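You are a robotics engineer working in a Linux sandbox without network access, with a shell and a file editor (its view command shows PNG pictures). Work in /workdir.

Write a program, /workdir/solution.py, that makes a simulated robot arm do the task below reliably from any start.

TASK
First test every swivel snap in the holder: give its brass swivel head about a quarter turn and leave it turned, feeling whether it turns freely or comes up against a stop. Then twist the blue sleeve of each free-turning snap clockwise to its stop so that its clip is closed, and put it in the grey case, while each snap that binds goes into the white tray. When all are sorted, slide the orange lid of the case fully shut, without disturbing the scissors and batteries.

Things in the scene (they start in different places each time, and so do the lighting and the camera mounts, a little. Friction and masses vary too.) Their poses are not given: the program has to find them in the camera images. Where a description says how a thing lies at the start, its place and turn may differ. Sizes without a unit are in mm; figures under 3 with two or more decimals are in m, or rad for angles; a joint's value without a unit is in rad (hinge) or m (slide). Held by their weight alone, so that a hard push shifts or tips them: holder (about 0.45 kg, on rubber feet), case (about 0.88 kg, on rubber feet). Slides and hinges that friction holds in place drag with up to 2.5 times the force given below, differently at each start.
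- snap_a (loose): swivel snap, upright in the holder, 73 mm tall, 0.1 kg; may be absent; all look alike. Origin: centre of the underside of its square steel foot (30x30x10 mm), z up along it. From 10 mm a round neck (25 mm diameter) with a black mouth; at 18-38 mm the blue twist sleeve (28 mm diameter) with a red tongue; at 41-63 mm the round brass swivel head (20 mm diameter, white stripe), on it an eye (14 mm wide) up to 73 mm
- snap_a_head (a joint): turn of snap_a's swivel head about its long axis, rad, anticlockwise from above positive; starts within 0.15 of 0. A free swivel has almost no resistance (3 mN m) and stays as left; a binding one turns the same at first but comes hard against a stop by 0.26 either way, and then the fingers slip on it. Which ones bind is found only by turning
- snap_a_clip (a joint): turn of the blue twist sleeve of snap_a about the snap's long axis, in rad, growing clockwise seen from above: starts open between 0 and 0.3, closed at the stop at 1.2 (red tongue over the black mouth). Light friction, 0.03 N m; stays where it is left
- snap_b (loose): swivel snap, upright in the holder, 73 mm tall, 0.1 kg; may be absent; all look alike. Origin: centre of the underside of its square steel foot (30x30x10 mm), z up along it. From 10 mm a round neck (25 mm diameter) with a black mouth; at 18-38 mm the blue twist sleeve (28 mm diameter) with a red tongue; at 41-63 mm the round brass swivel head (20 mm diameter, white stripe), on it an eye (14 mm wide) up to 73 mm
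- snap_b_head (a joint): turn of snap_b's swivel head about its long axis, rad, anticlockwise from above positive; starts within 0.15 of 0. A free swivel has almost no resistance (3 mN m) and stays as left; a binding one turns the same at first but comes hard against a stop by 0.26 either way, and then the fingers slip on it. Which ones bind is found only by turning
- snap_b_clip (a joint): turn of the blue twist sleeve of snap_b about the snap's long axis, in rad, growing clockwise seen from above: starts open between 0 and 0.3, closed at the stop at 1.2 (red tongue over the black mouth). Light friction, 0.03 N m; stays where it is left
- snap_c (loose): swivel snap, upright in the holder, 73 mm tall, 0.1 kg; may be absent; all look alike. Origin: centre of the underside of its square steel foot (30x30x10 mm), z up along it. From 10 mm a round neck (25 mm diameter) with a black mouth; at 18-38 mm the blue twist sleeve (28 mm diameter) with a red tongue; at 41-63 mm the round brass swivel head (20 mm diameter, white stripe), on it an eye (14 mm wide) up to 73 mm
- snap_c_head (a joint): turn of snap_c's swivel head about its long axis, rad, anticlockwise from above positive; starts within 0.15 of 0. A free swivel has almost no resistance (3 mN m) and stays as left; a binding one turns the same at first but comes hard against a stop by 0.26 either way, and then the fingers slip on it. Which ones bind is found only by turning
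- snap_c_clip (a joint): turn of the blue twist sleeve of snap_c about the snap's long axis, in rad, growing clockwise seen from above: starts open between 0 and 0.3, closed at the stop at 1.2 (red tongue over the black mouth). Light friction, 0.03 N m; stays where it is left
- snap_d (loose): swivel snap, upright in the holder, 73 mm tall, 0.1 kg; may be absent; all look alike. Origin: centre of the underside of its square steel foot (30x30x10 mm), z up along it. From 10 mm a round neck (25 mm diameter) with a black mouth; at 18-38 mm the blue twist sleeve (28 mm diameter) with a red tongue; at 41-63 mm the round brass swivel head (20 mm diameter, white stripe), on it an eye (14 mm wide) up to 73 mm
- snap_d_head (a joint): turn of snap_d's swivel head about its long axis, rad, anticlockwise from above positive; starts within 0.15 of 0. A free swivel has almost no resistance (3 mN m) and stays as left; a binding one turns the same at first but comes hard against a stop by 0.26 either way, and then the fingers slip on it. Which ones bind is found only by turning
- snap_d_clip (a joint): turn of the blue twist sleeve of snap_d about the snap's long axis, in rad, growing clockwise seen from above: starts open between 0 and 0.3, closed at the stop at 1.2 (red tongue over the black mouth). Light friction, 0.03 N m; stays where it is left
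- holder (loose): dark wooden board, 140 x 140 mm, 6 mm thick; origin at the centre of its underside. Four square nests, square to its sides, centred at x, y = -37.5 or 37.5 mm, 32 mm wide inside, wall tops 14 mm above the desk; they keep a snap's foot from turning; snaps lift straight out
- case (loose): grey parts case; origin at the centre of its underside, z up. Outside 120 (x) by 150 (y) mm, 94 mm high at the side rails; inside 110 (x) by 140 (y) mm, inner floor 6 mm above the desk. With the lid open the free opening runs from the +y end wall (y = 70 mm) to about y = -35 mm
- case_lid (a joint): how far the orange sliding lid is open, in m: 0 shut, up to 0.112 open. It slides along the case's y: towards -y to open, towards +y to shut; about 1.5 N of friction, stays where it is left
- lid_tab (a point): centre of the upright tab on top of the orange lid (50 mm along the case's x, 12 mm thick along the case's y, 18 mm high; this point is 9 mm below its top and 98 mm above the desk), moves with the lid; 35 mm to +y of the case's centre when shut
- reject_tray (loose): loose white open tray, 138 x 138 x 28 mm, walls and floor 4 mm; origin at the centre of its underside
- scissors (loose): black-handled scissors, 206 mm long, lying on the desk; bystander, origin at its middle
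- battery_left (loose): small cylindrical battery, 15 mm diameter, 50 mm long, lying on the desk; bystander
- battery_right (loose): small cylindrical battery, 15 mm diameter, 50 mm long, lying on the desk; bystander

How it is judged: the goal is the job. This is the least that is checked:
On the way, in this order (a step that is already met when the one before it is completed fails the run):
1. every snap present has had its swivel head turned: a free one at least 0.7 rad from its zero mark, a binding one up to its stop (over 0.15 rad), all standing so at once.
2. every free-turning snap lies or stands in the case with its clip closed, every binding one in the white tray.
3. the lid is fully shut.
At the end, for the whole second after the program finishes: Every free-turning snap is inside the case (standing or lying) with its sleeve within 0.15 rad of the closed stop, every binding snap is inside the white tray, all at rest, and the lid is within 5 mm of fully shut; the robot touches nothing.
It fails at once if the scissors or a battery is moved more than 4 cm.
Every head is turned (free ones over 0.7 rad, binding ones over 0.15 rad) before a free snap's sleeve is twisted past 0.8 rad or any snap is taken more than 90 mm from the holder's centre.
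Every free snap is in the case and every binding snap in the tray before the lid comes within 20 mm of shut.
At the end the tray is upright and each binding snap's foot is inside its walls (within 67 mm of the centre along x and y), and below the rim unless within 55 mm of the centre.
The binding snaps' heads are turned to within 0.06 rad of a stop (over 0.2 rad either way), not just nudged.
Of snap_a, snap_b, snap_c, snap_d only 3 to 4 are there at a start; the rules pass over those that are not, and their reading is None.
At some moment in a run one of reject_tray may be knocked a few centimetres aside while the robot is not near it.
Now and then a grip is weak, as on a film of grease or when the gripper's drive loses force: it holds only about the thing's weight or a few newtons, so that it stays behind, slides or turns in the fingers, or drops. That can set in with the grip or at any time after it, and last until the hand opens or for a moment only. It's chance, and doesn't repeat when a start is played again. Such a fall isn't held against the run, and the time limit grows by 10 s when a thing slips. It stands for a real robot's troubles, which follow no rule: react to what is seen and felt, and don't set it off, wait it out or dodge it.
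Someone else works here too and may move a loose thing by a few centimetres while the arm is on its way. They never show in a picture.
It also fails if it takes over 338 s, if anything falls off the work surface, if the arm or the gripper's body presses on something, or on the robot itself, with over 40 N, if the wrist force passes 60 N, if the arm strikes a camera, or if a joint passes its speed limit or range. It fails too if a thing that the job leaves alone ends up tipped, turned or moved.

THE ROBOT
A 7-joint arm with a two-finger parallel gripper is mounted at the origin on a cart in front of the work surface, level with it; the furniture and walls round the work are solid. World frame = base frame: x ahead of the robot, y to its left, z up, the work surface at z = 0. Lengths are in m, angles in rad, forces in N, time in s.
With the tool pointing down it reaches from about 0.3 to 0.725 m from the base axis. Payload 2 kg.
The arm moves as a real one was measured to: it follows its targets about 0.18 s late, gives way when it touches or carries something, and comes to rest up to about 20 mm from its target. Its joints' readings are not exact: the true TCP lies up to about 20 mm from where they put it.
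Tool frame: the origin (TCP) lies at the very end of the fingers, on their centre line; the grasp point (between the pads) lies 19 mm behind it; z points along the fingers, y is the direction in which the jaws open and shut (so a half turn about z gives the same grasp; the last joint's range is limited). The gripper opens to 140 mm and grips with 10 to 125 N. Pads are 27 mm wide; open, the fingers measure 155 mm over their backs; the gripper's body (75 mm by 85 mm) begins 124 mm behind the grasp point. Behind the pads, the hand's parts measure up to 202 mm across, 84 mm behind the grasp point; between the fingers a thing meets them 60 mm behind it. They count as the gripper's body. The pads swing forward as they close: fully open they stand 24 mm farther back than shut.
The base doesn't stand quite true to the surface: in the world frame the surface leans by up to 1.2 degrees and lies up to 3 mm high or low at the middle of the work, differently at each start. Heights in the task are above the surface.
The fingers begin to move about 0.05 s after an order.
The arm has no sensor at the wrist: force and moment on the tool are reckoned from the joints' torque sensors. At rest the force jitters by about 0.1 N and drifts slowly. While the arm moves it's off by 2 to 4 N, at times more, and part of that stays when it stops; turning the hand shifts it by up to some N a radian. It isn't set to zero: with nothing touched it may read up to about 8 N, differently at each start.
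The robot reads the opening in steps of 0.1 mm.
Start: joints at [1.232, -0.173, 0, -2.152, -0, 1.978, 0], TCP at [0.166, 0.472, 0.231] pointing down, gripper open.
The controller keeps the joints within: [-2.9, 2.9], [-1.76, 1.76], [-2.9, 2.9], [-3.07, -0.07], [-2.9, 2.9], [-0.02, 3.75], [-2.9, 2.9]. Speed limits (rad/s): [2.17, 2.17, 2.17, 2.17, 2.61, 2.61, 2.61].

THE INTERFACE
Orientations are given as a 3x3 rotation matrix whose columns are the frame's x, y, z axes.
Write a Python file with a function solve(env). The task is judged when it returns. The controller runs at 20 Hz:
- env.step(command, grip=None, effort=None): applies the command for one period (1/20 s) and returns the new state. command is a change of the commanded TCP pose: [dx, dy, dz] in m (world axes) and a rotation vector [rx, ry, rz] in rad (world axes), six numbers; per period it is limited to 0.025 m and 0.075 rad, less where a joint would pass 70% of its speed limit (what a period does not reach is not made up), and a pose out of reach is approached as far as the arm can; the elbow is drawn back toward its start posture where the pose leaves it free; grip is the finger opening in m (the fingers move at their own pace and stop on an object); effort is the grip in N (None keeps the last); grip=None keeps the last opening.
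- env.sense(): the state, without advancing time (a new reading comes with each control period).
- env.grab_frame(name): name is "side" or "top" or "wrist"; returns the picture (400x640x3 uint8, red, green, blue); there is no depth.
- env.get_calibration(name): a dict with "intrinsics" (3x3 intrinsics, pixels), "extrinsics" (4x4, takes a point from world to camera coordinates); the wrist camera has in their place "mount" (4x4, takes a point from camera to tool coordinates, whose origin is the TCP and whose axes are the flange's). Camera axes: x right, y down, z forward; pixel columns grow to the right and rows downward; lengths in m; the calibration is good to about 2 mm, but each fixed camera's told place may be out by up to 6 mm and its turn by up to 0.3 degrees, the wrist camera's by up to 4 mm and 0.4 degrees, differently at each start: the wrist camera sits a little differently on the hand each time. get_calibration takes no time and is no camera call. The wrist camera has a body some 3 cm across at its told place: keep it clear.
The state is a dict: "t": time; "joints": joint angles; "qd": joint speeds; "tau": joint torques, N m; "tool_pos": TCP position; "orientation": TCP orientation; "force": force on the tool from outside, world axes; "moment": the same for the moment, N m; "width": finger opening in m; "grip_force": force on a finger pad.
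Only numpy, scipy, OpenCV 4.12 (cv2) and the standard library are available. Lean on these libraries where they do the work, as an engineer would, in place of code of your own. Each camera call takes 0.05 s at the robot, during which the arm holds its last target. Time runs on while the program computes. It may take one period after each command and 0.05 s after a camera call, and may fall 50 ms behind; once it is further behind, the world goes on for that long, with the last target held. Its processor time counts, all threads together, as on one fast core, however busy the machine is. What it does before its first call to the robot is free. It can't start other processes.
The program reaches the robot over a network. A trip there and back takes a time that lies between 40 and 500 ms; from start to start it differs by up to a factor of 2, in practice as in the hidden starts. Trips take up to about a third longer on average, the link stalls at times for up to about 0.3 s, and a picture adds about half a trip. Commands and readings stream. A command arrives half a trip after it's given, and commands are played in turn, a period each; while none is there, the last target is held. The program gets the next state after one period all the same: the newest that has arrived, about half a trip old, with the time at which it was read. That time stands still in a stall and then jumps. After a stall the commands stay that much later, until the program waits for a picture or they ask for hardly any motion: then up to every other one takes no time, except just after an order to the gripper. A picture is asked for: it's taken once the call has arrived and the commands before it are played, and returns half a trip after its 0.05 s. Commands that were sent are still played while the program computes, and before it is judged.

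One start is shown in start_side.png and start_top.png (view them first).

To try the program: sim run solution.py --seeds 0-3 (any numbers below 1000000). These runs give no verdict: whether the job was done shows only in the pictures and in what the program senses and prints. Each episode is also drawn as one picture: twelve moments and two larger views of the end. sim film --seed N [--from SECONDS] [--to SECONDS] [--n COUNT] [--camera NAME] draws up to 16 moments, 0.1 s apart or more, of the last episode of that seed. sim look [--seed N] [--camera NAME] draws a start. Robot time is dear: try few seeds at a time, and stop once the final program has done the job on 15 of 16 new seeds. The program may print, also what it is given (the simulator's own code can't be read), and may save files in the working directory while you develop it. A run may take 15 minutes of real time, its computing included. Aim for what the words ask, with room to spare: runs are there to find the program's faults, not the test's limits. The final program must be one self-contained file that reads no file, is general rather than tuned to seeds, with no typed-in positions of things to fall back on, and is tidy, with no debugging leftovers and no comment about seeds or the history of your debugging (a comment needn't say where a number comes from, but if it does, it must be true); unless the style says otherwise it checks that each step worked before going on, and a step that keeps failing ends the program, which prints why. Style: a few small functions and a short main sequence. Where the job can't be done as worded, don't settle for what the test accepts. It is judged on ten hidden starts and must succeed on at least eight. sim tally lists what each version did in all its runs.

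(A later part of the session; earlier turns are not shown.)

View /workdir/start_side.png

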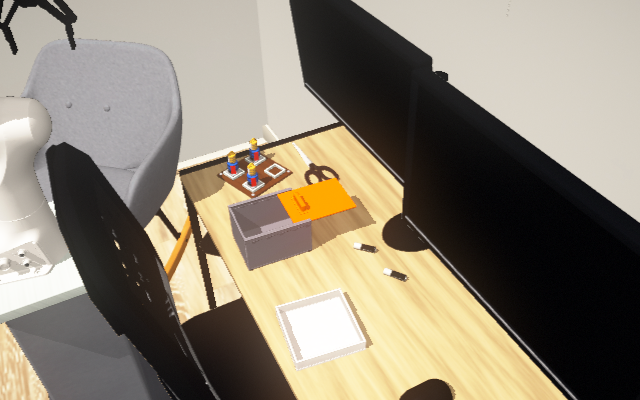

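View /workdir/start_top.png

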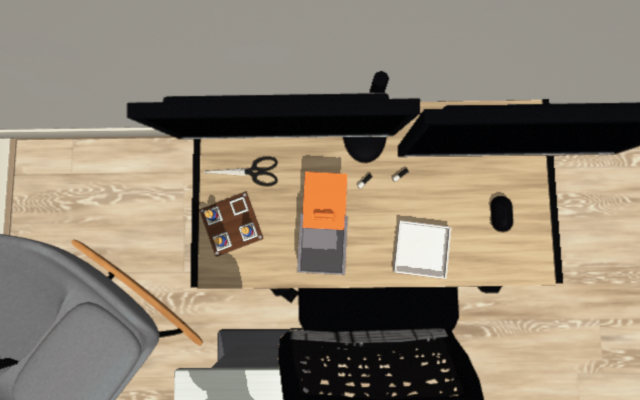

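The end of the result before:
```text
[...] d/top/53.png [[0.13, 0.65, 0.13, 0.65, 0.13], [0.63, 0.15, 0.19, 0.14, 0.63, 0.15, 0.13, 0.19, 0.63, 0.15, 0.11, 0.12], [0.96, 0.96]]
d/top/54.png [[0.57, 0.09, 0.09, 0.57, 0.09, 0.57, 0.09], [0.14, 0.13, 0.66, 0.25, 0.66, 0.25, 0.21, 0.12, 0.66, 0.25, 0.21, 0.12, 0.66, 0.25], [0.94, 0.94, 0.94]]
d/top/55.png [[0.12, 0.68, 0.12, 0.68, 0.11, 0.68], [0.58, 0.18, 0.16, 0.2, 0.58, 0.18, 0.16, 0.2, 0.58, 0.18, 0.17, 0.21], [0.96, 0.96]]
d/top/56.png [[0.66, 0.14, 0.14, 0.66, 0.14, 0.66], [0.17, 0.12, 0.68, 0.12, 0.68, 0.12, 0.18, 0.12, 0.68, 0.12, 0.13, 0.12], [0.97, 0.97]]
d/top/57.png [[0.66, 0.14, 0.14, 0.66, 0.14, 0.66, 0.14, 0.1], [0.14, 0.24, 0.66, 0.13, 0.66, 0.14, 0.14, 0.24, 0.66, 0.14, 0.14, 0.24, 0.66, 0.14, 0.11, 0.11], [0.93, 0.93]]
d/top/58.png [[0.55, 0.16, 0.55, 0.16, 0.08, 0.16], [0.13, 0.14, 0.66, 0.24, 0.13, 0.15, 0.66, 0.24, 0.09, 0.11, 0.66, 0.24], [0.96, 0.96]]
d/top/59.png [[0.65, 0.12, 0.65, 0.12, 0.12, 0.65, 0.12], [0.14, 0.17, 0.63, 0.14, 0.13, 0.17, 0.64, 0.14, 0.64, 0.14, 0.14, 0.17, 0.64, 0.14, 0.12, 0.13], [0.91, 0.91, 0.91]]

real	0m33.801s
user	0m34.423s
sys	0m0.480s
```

```bash
cd /workdir; cat > inject.py <<'E'

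_step0=_Env.step
_rng=np.random.default_rng(_os.getpid())
def _step(s,c,**k):
    if not hasattr(s,'n'): s.n=0;s.cd=None;s.plan={1:int(_rng.integers(*DELAY)),3:int(_rng.integers(*DELAY))}
    if k.get('grip')==0 and k.get('effort')==40:
        s.n+=1;s.cd=s.plan.get(s.n)
    elif 'grip' in k: s.cd=None
    elif s.cd is not None:
        s.cd-=1
        if s.cd==0: k=dict(grip=.04);print('INJECT drop at',s.e.sense()['tool_pos'])
        if s.cd==-5: k=dict(grip=0);s.cd=None
    return _step0(s,c,**k)
_Env.step=_step
E
(cat w.py devwrap.py inject.py; echo 'DELAY=(18,110)') > dev.py; sim run dev.py --seeds 9-12 > o.txt; grep -E 'seed|peaks|Done|Stopped|slipped|INJ|pkl|Error|File|not seen|stray|place|stands' o.txt | cut -c1-230 | grep -v drawn
```

```text
seed 9: ran (168.03 s, 3.81 s of it while the program computed)
  peaks (forces smoothed over 0.04 s; joint_speed as a share of its limit): {'wrist_N': 31.79, 'joint_speed': 0.55}; upsets: ['case was moved 22 mm at 11.2 s', 'reject_tray knocked at 43.0 s']
    70.8 INJECT drop at [ 0.4839 -0.2516  0.1747]
    71.5 A snap slipped out of the fingers.
    73.8   strays []
    75.0   strays []
    77.3   strays [array([ 0.4747, -0.2635,  0.006 ]), array([ 0.565 , -0.0383,  0.0037])]
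    79.0   strays [array([ 0.4751, -0.2632,  0.006 ]), array([ 0.5654, -0.0372,  0.0037])]
    79.2   stray fits (array([ 0.4715, -0.265 ,  0.006 ,  0.    ]), np.float64(0.11630020141601563)) (array([ 0.4779, -0.2592,  0.006 ,  1.0233]), np.float64(0.396234929561615))
    106.5   place [-0.0832 -0.0584 -1.1069] [0.    0.03  0.004 0.   ] 0.6632094026852189
    112.0   strays [array([ 0.4481, -0.49  ,  0.0128])]
    112.3   stray fits (array([ 0.4402, -0.4962,  0.0128,  0.    ]), np.float64(0.0627531909942627)) (array([ 0.4459, -0.4956,  0.0128, -2.5399]), np.float64(0.15953099727630615))
    125.1 INJECT drop at [ 0.473  -0.1911  0.1884]
    125.9 A snap slipped out of the fingers.
    128.2   strays []
    130.5   strays []
    132.9   strays [array([ 0.4558, -0.3102,  0.006 ]), array([ 0.5642, -0.0402,  0.0066])]
    134.5   strays [array([ 0.4513, -0.3145,  0.006 ]), array([ 0.5488, -0.1147,  0.0066])]
    134.8   stray fits (array([ 0.4532, -0.3124,  0.006 ,  0.    ]), np.float64(0.3720680236816406)) (array([ 0.4464, -0.312 ,  0.006 ,  2.9694]), np.float64(0.17311061918735504))
    155.6   place [ 3.2799  1.7595 23.1652] [-0.03  -0.03   0.004  0.   ] 0.7195970343356475
    157.8 not seen 0.12831638076088644
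    160.5   strays [array([ 0.4846, -0.6848,  0.0095])]
    162.1   strays [array([ 0.4893, -0.6815,  0.0095])]
    162.2   stray fits (array([ 0.4886, -0.6879,  0.0095,  0.    ]), np.float64(0.15988602638244628)) (array([ 0.4931, -0.6938,  0.0095, -0.8679]), np.float64(0.18428266048431396))
    164.5 not seen 0.16006514430046082
    165.5 not seen 0.16976836323738098
    166.6 not seen 0.17347759008407593
    166.6 Stopped: the fingers cannot be brought round a snap.
    /workdir/d/r2760.pkl
seed 10: ran (85.73 s, 2.48 s of it while the program computed)
  peaks (forces smoothed over 0.04 s; joint_speed as a share of its limit): {'wrist_N': 56.37, 'joint_speed': 0.55}; upsets: ['reject_tray knocked at 51.6 s']
    58.2 INJECT drop at [ 0.4621 -0.0505  0.1687]
    58.9 A snap slipped out of the fingers.
    60.8   strays [array([ 0.4943, -0.1495,  0.0108]), array([ 0.5306, -0.0813,  0.0108]), array([ 0.467 , -0.0754,  0.0108])]
    62.9   strays [array([ 0.4569, -0.0722,  0.0108])]
    64.9   strays [array([ 0.4583, -0.0716,  0.0108])]
    65.1   stray fits (array([ 0.458 , -0.0713,  0.0108,  0.    ]), np.float64(0.2026451873779297)) (array([ 0.4558, -0.0673,  0.0108,  2.1769]), np.float64(0.647528886795044))
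    83.1 not seen 0.09503691643476486
    84.3 not seen 0.09416291178489218
    84.3 Stopped: the fingers cannot be brought round a snap.
    /workdir/d/r2762.pkl
seed 11: ran (180.62 s, 4.12 s of it while the program computed)
  peaks (forces smoothed over 0.04 s; joint_speed as a share of its limit): {'wrist_N': 23.61, 'joint_speed': 0.56}; upsets: ['reject_tray knocked at 28.2 s']
    67.8 INJECT drop at [ 0.5126 -0.0669  0.0505]
    68.4 A snap slipped out of the fingers.
    70.7   strays [array([ 0.5122, -0.095 , -0.0003])]
    71.0   stray fits (array([ 0.5101, -0.0956, -0.0003,  0.    ]), np.float64(0.2139699363708496)) (array([ 0.5129, -0.0988, -0.0003, -1.6572]), np.float64(0.3851291239261627))
    100.5   place [-0.1689 -0.4569 -3.1998] [0.03  0.    0.004 0.   ] 0.6476526755815006
    105.6   strays [array([ 0.4393, -0.4755,  0.0052])]
    105.8   stray fits (array([ 0.4378, -0.4794,  0.0052,  0.    ]), np.float64(0.15659601211547852)) (array([ 0.4391, -0.4807,  0.0052, -1.736 ]), np.float64(0.41788142919540405))
    118.5 INJECT drop at [ 0.4408 -0.0812  0.1742]
    119.2 A snap slipped out of the fingers.
    120.9   strays [array([ 0.465 , -0.2157,  0.    ]), array([ 0.4256, -0.1402,  0.0014]), array([ 0.5341, -0.1576,  0.0014])]
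    122.7   strays [array([ 0.4655, -0.2171,  0.    ]), array([ 0.5346, -0.1569,  0.0014])]
    122.9   stray fits (array([ 0.469 , -0.2173,  0.    ,  0.    ]), np.float64(0.2124171257019043)) (array([ 0.4704, -0.217 ,  0.    ,  0.0097]), np.float64(0.5061920285224915))
    145.4   place [ 5.8143 -0.5814 16.396 ] [-0.03   0.     0.004  0.   ] 0.6996905500834397
    150.3   strays []
    151.6   strays []
    153.8   strays [array([ 0.5334, -0.1588,  0.0014])]
    156.7   strays [array([ 0.5367, -0.1557,  0.0014])]
    159.0   strays [array([ 0.5349, -0.1556,  0.0014])]
    159.2   stray fits (array([ 0.5394, -0.1595,  0.0014,  0.    ]), np.float64(0.17361566543579102)) (array([ 0.5394, -0.1587,  0.0014, -0.1972]), np.float64(0.2895440459251404))
    165.7 not seen 0.19175132628410094
    172.1 not seen 0.19633610017838016
    179.2 not seen 0.19307841360569
    179.2 Stopped: the fingers cannot be brought round a snap.
    /workdir/d/r2764.pkl
seed 12: stopped at 97.60 s: the force at the wrist passed 60 N (97.6 s, 2.3 s of it while the program computed)
  peaks (forces smoothed over 0.04 s; joint_speed as a share of its limit): {'wrist_N': 60.02, 'joint_speed': 0.54}; upsets: ['reject_tray knocked at 10.5 s']
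    77.6 INJECT drop at [ 0.5429 -0.3271  0.1742]
    78.5 A snap slipped out of the fingers.
    81.3   strays [array([ 0.5155, -0.3655,  0.004 ])]
    83.1   strays [array([ 0.5156, -0.3659,  0.004 ])]
    83.3   stray fits (array([ 0.5178, -0.3554,  0.004 ,  0.    ]), np.float64(0.03108872175216675)) (array([ 0.5097, -0.3658,  0.004 , -3.1878]), np.float64(0.3363248109817505))
```

```bash
cd /workdir; python3 show.py 2762 60 85 2760 77 113 >/dev/null; cp d/m.png d/x.png; python3 show.py 2764 120 166 > /dev/null; grep -A400 '^seed 12' o.txt | tail -22 | cut -c1-160; sim film --seed 12 --from 76 --to 97.6 --n 12 --camera wrist
```

View /workdir/d/x.png

View /workdir/d/m.png

```text
    59.5    twist 0.88 gf 9.0 dq 0.0000
    59.9   head 0.75 False [ 0.5015  0.0101 -0.002   0.0538]
    63.6    twist 0.80 gf 9.4 dq 0.0002
    63.9   head 1.58 False [ 0.5015  0.0106 -0.002   0.0636]
    66.9   track holder [ 0.502   0.0083 -0.0063  0.0555] 0.63 moved 0.002
    68.8    off [-1.2465  2.7644  2.1987]
    72.3    off [ 1.1237 -0.3702 -0.1815]
    77.6 INJECT drop at [ 0.5429 -0.3271  0.1742]
    78.5 A snap slipped out of the fingers.
    81.3   track tray [ 0.5622 -0.4026  0.      0.3099] 0.74 moved 0.017
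    81.3   strays [array([ 0.5155, -0.3655,  0.004 ])]
    83.1   track tray [ 0.5623 -0.4031  0.      0.3152] 0.56 moved 0.000
    83.1   strays [array([ 0.5156, -0.3659,  0.004 ])]
    83.3   stray fits (array([ 0.5178, -0.3554,  0.004 ,  0.    ]), np.float64(0.03108872175216675)) (array([ 0.5097, -0.3658,  0.004 , -3.1878]), np.float64(0.
    93.8    off [  1.9298   3.3204 -18.9343]
    95.3    off [  1.6921   3.2223 -18.4228]
    96.9    off [  1.5162   3.0426 -17.9583]
seed 9 drawn, picture: /workdir/pics/film_24_9.png
seed 10 drawn, picture: /workdir/pics/film_24_10.png
seed 11 drawn, picture: /workdir/pics/film_24_11.png
seed 12 drawn, picture: /workdir/pics/film_24_12.png
4 run
picture: /workdir/pics/part_0_12.png
```

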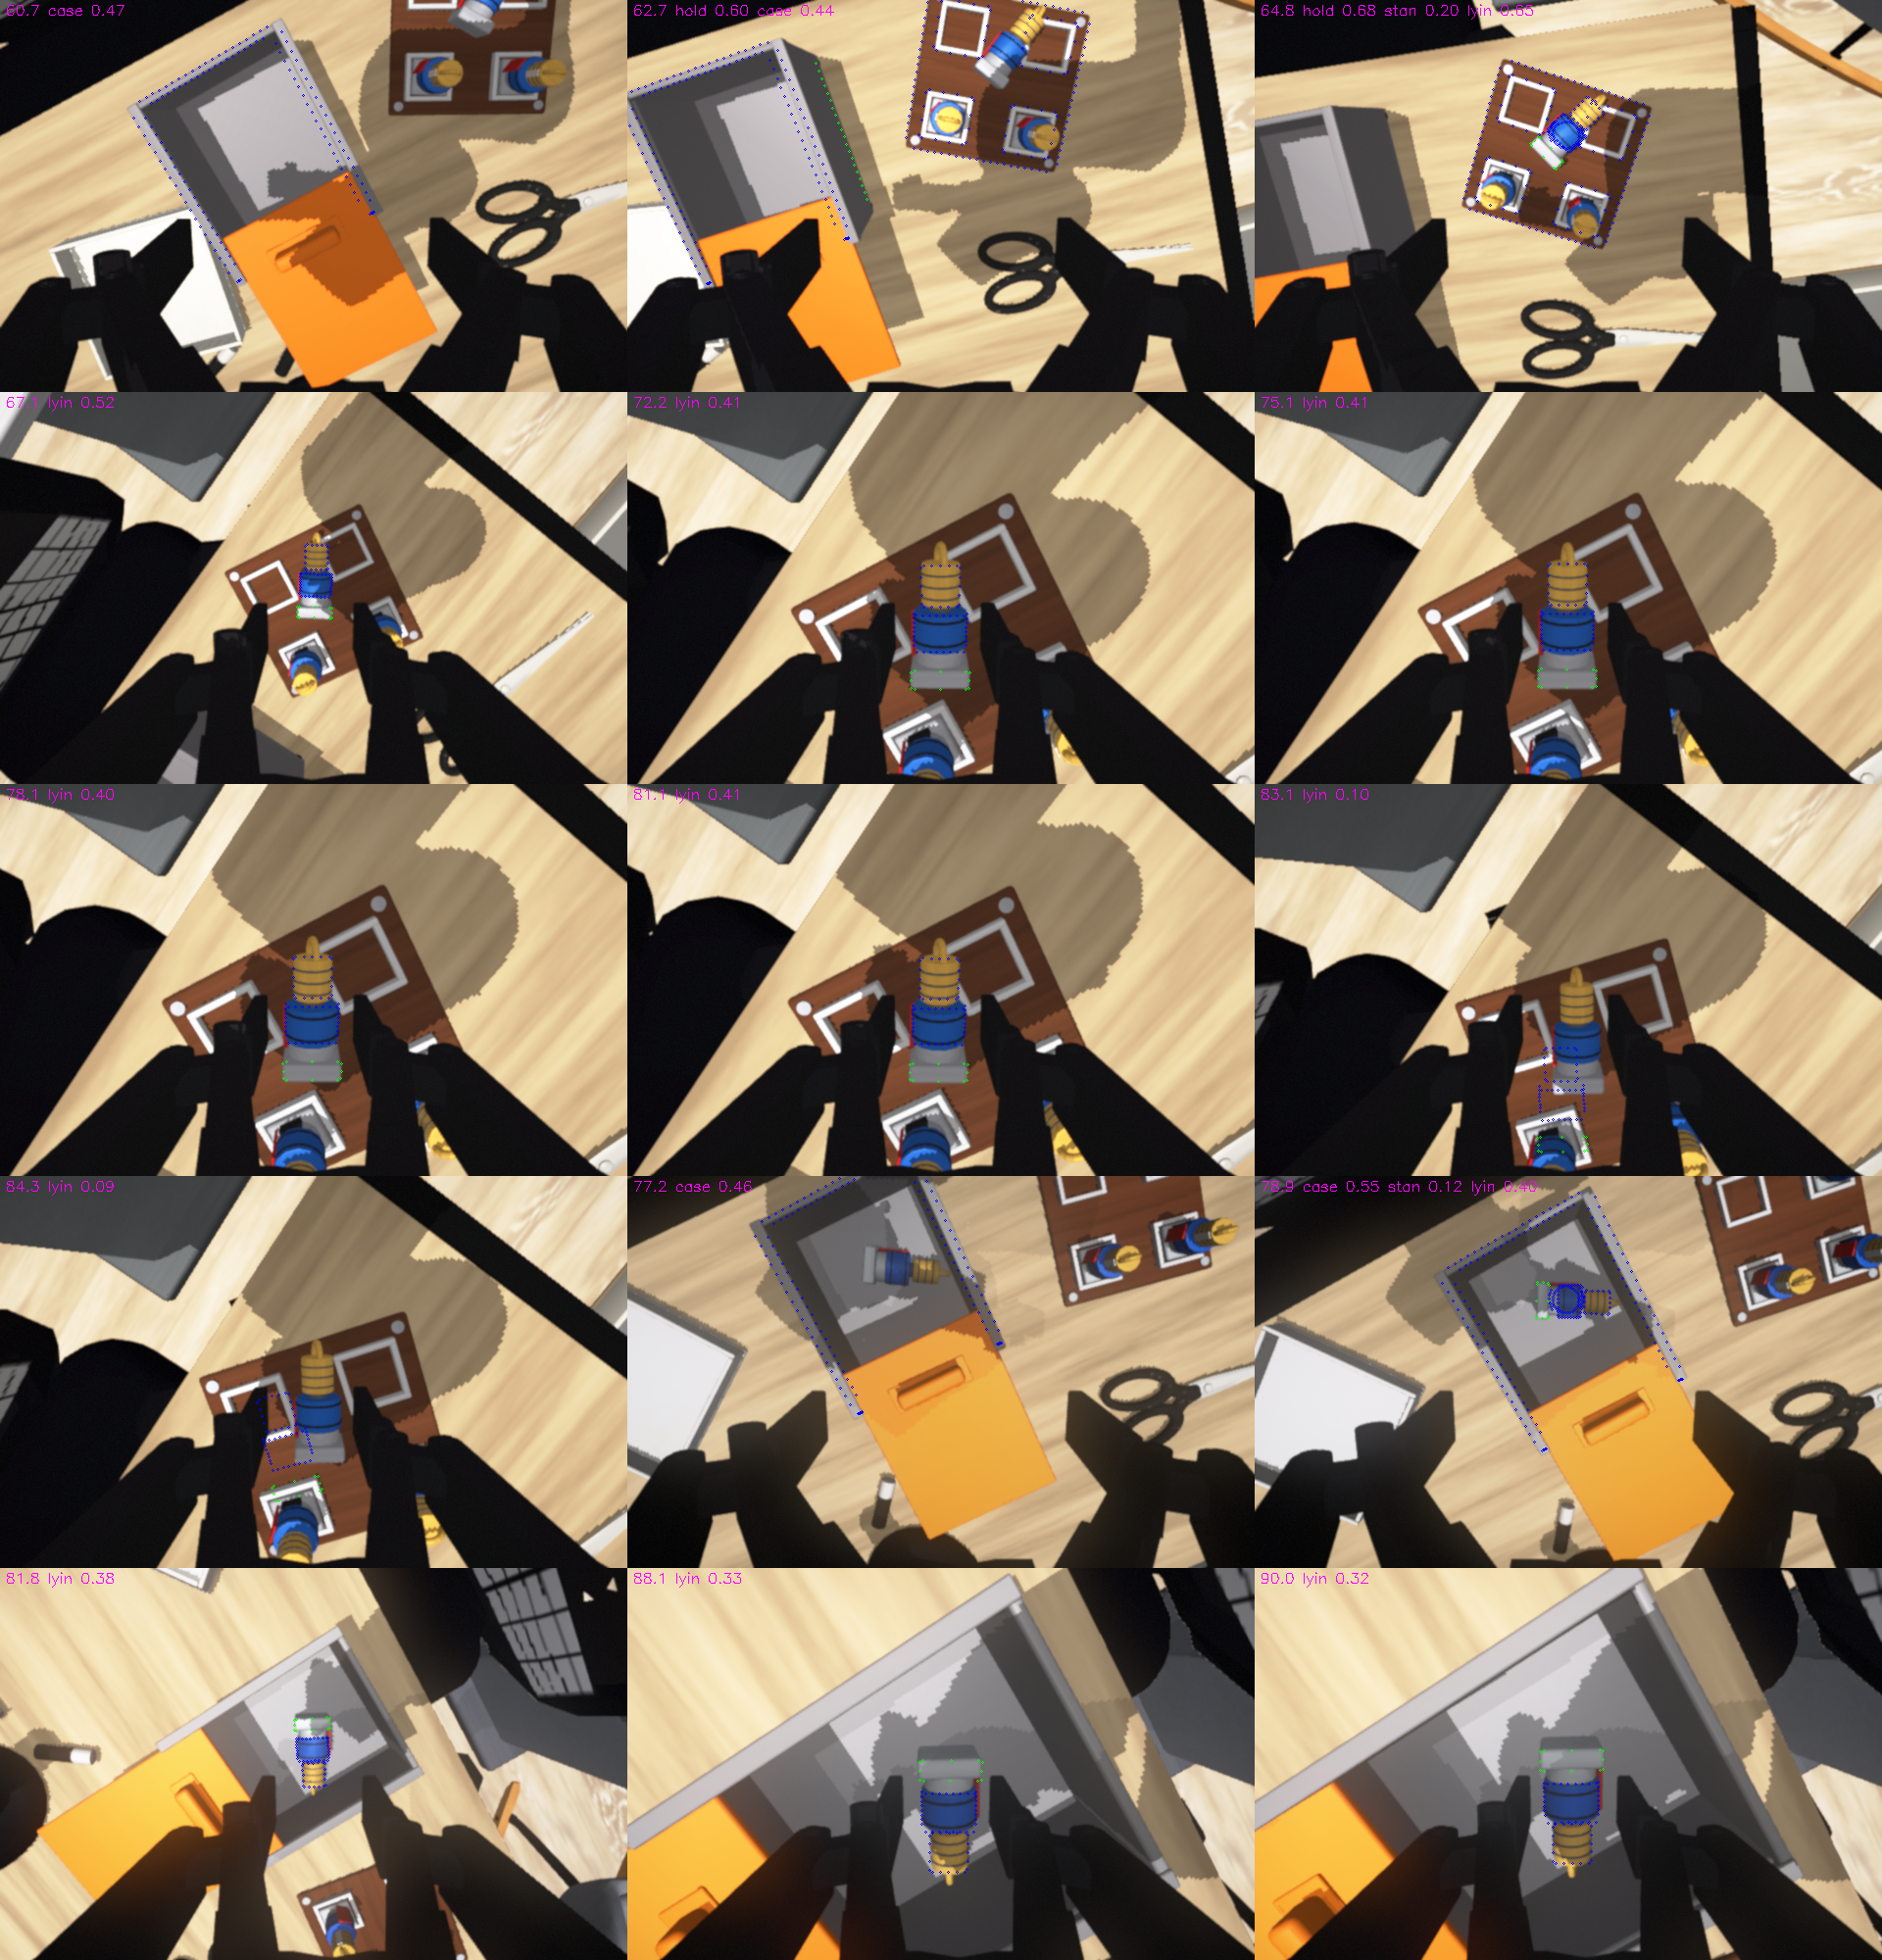

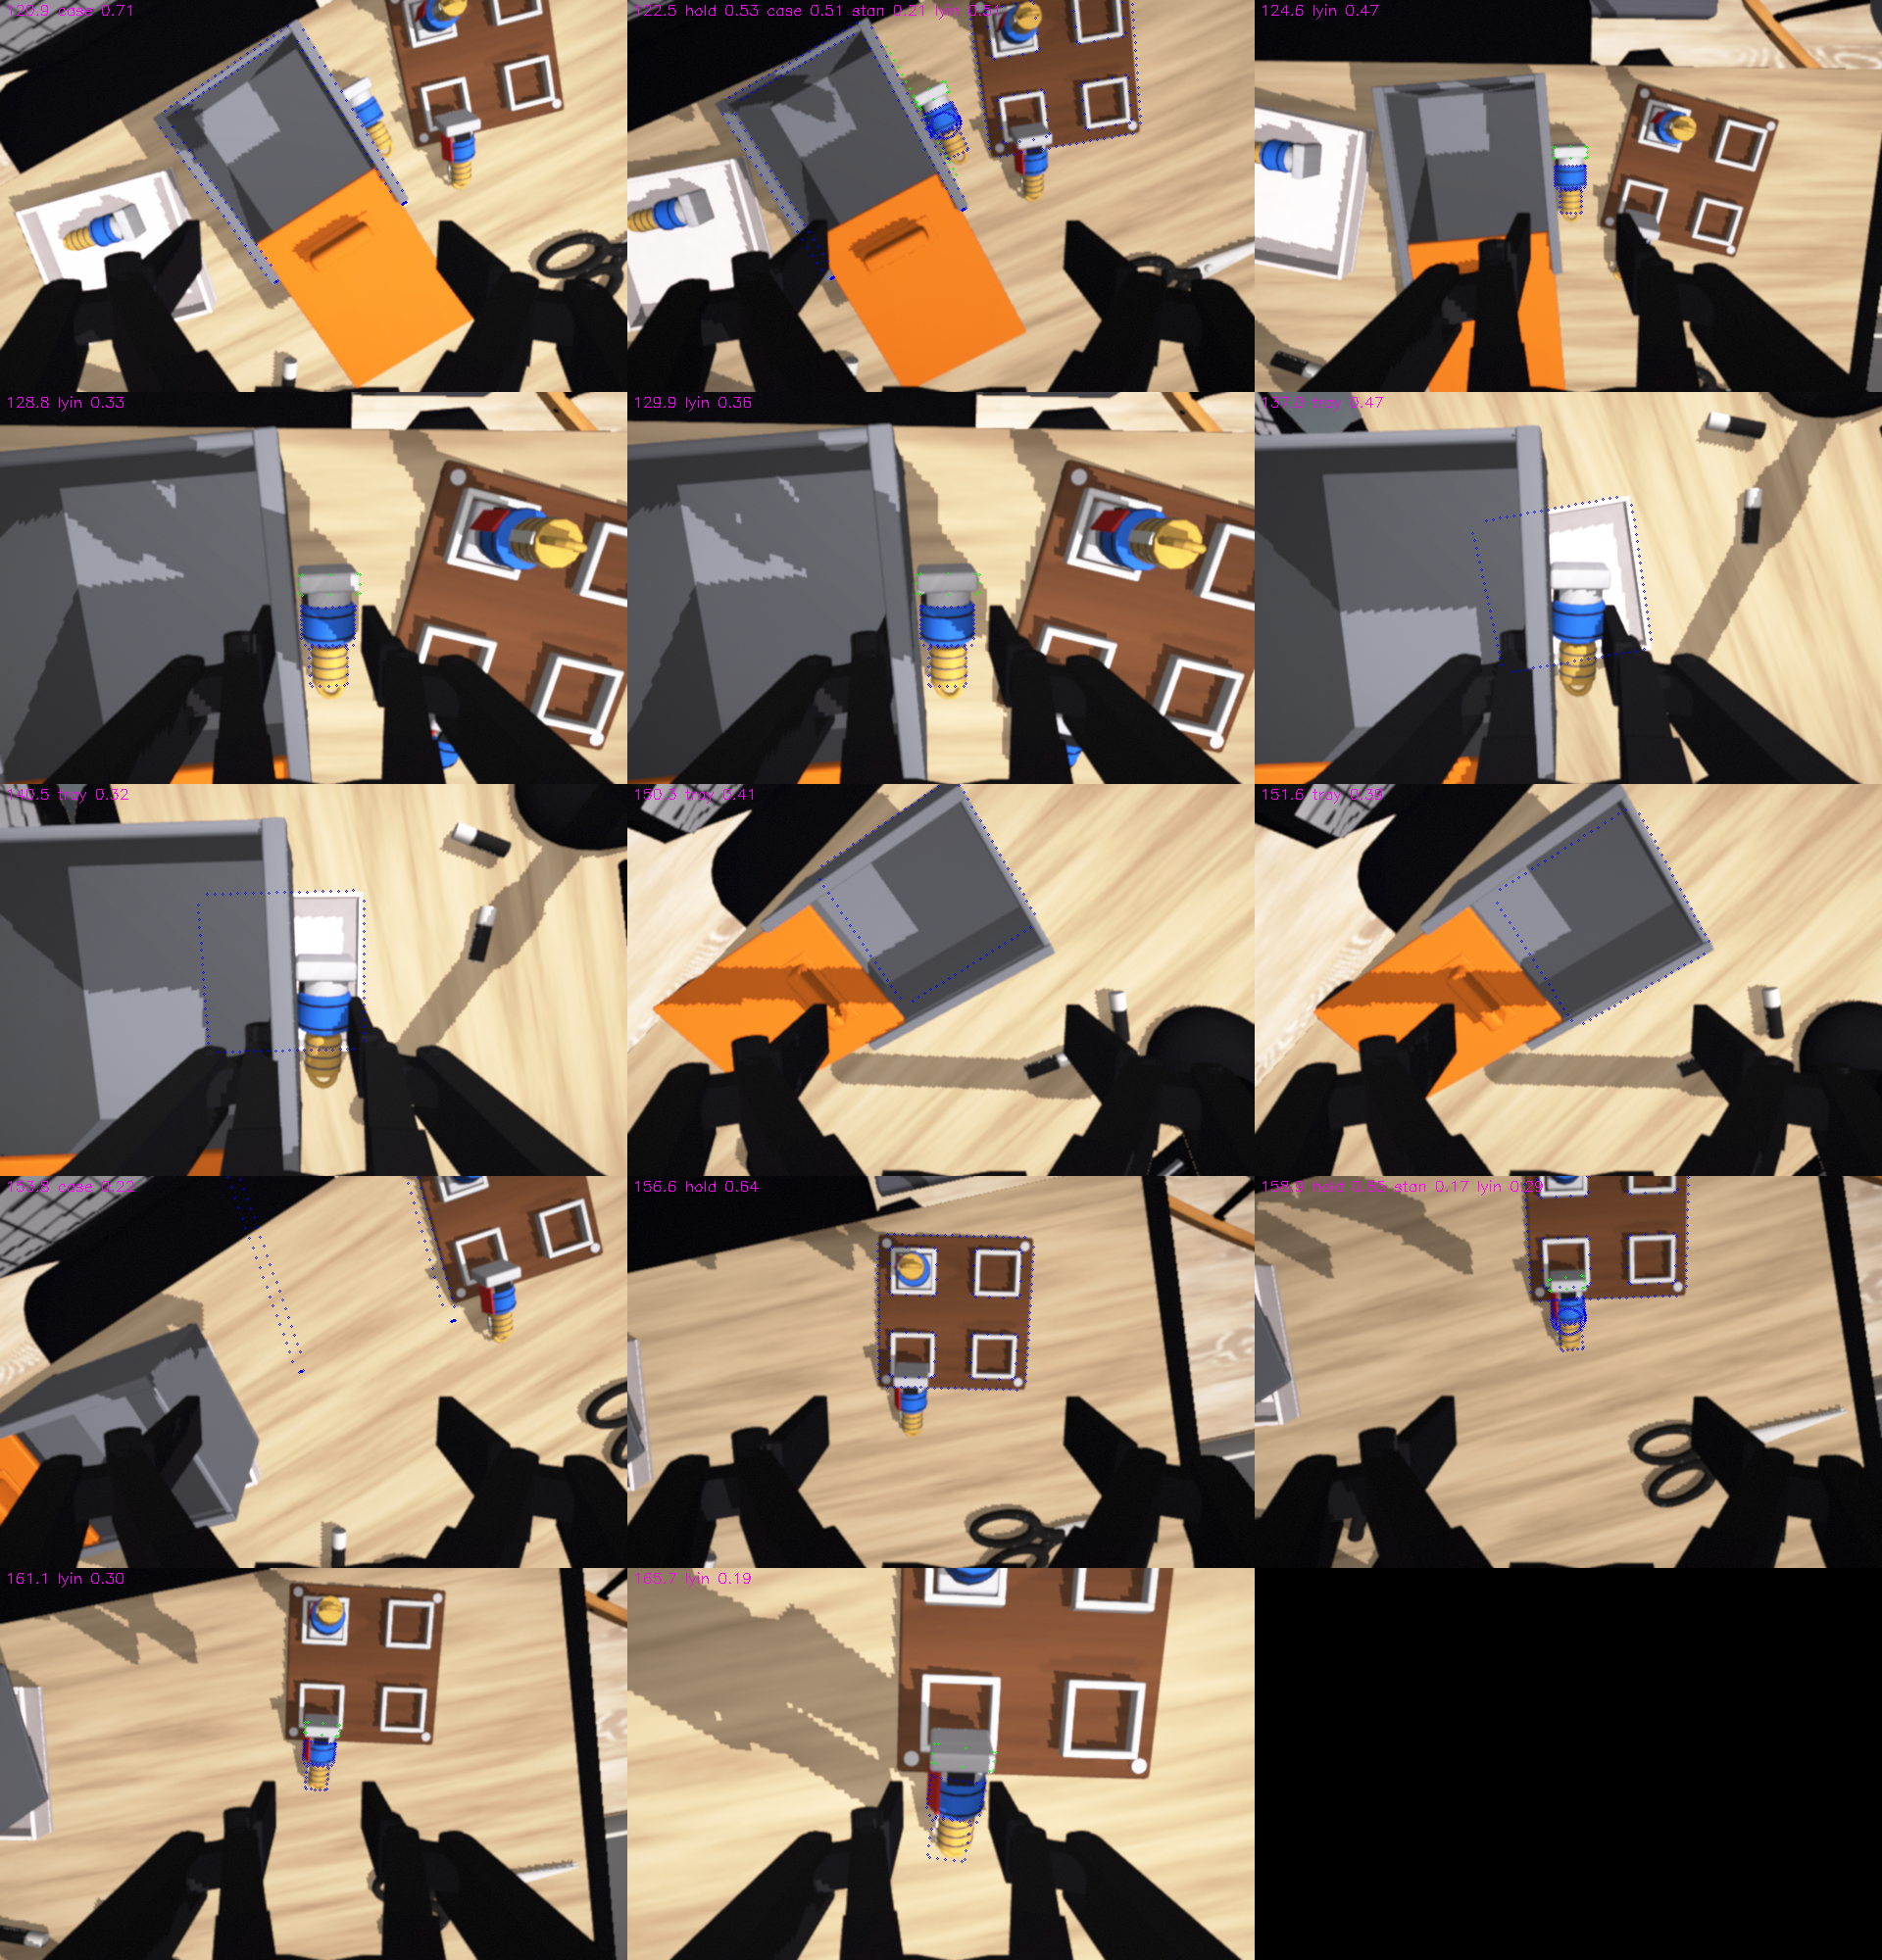

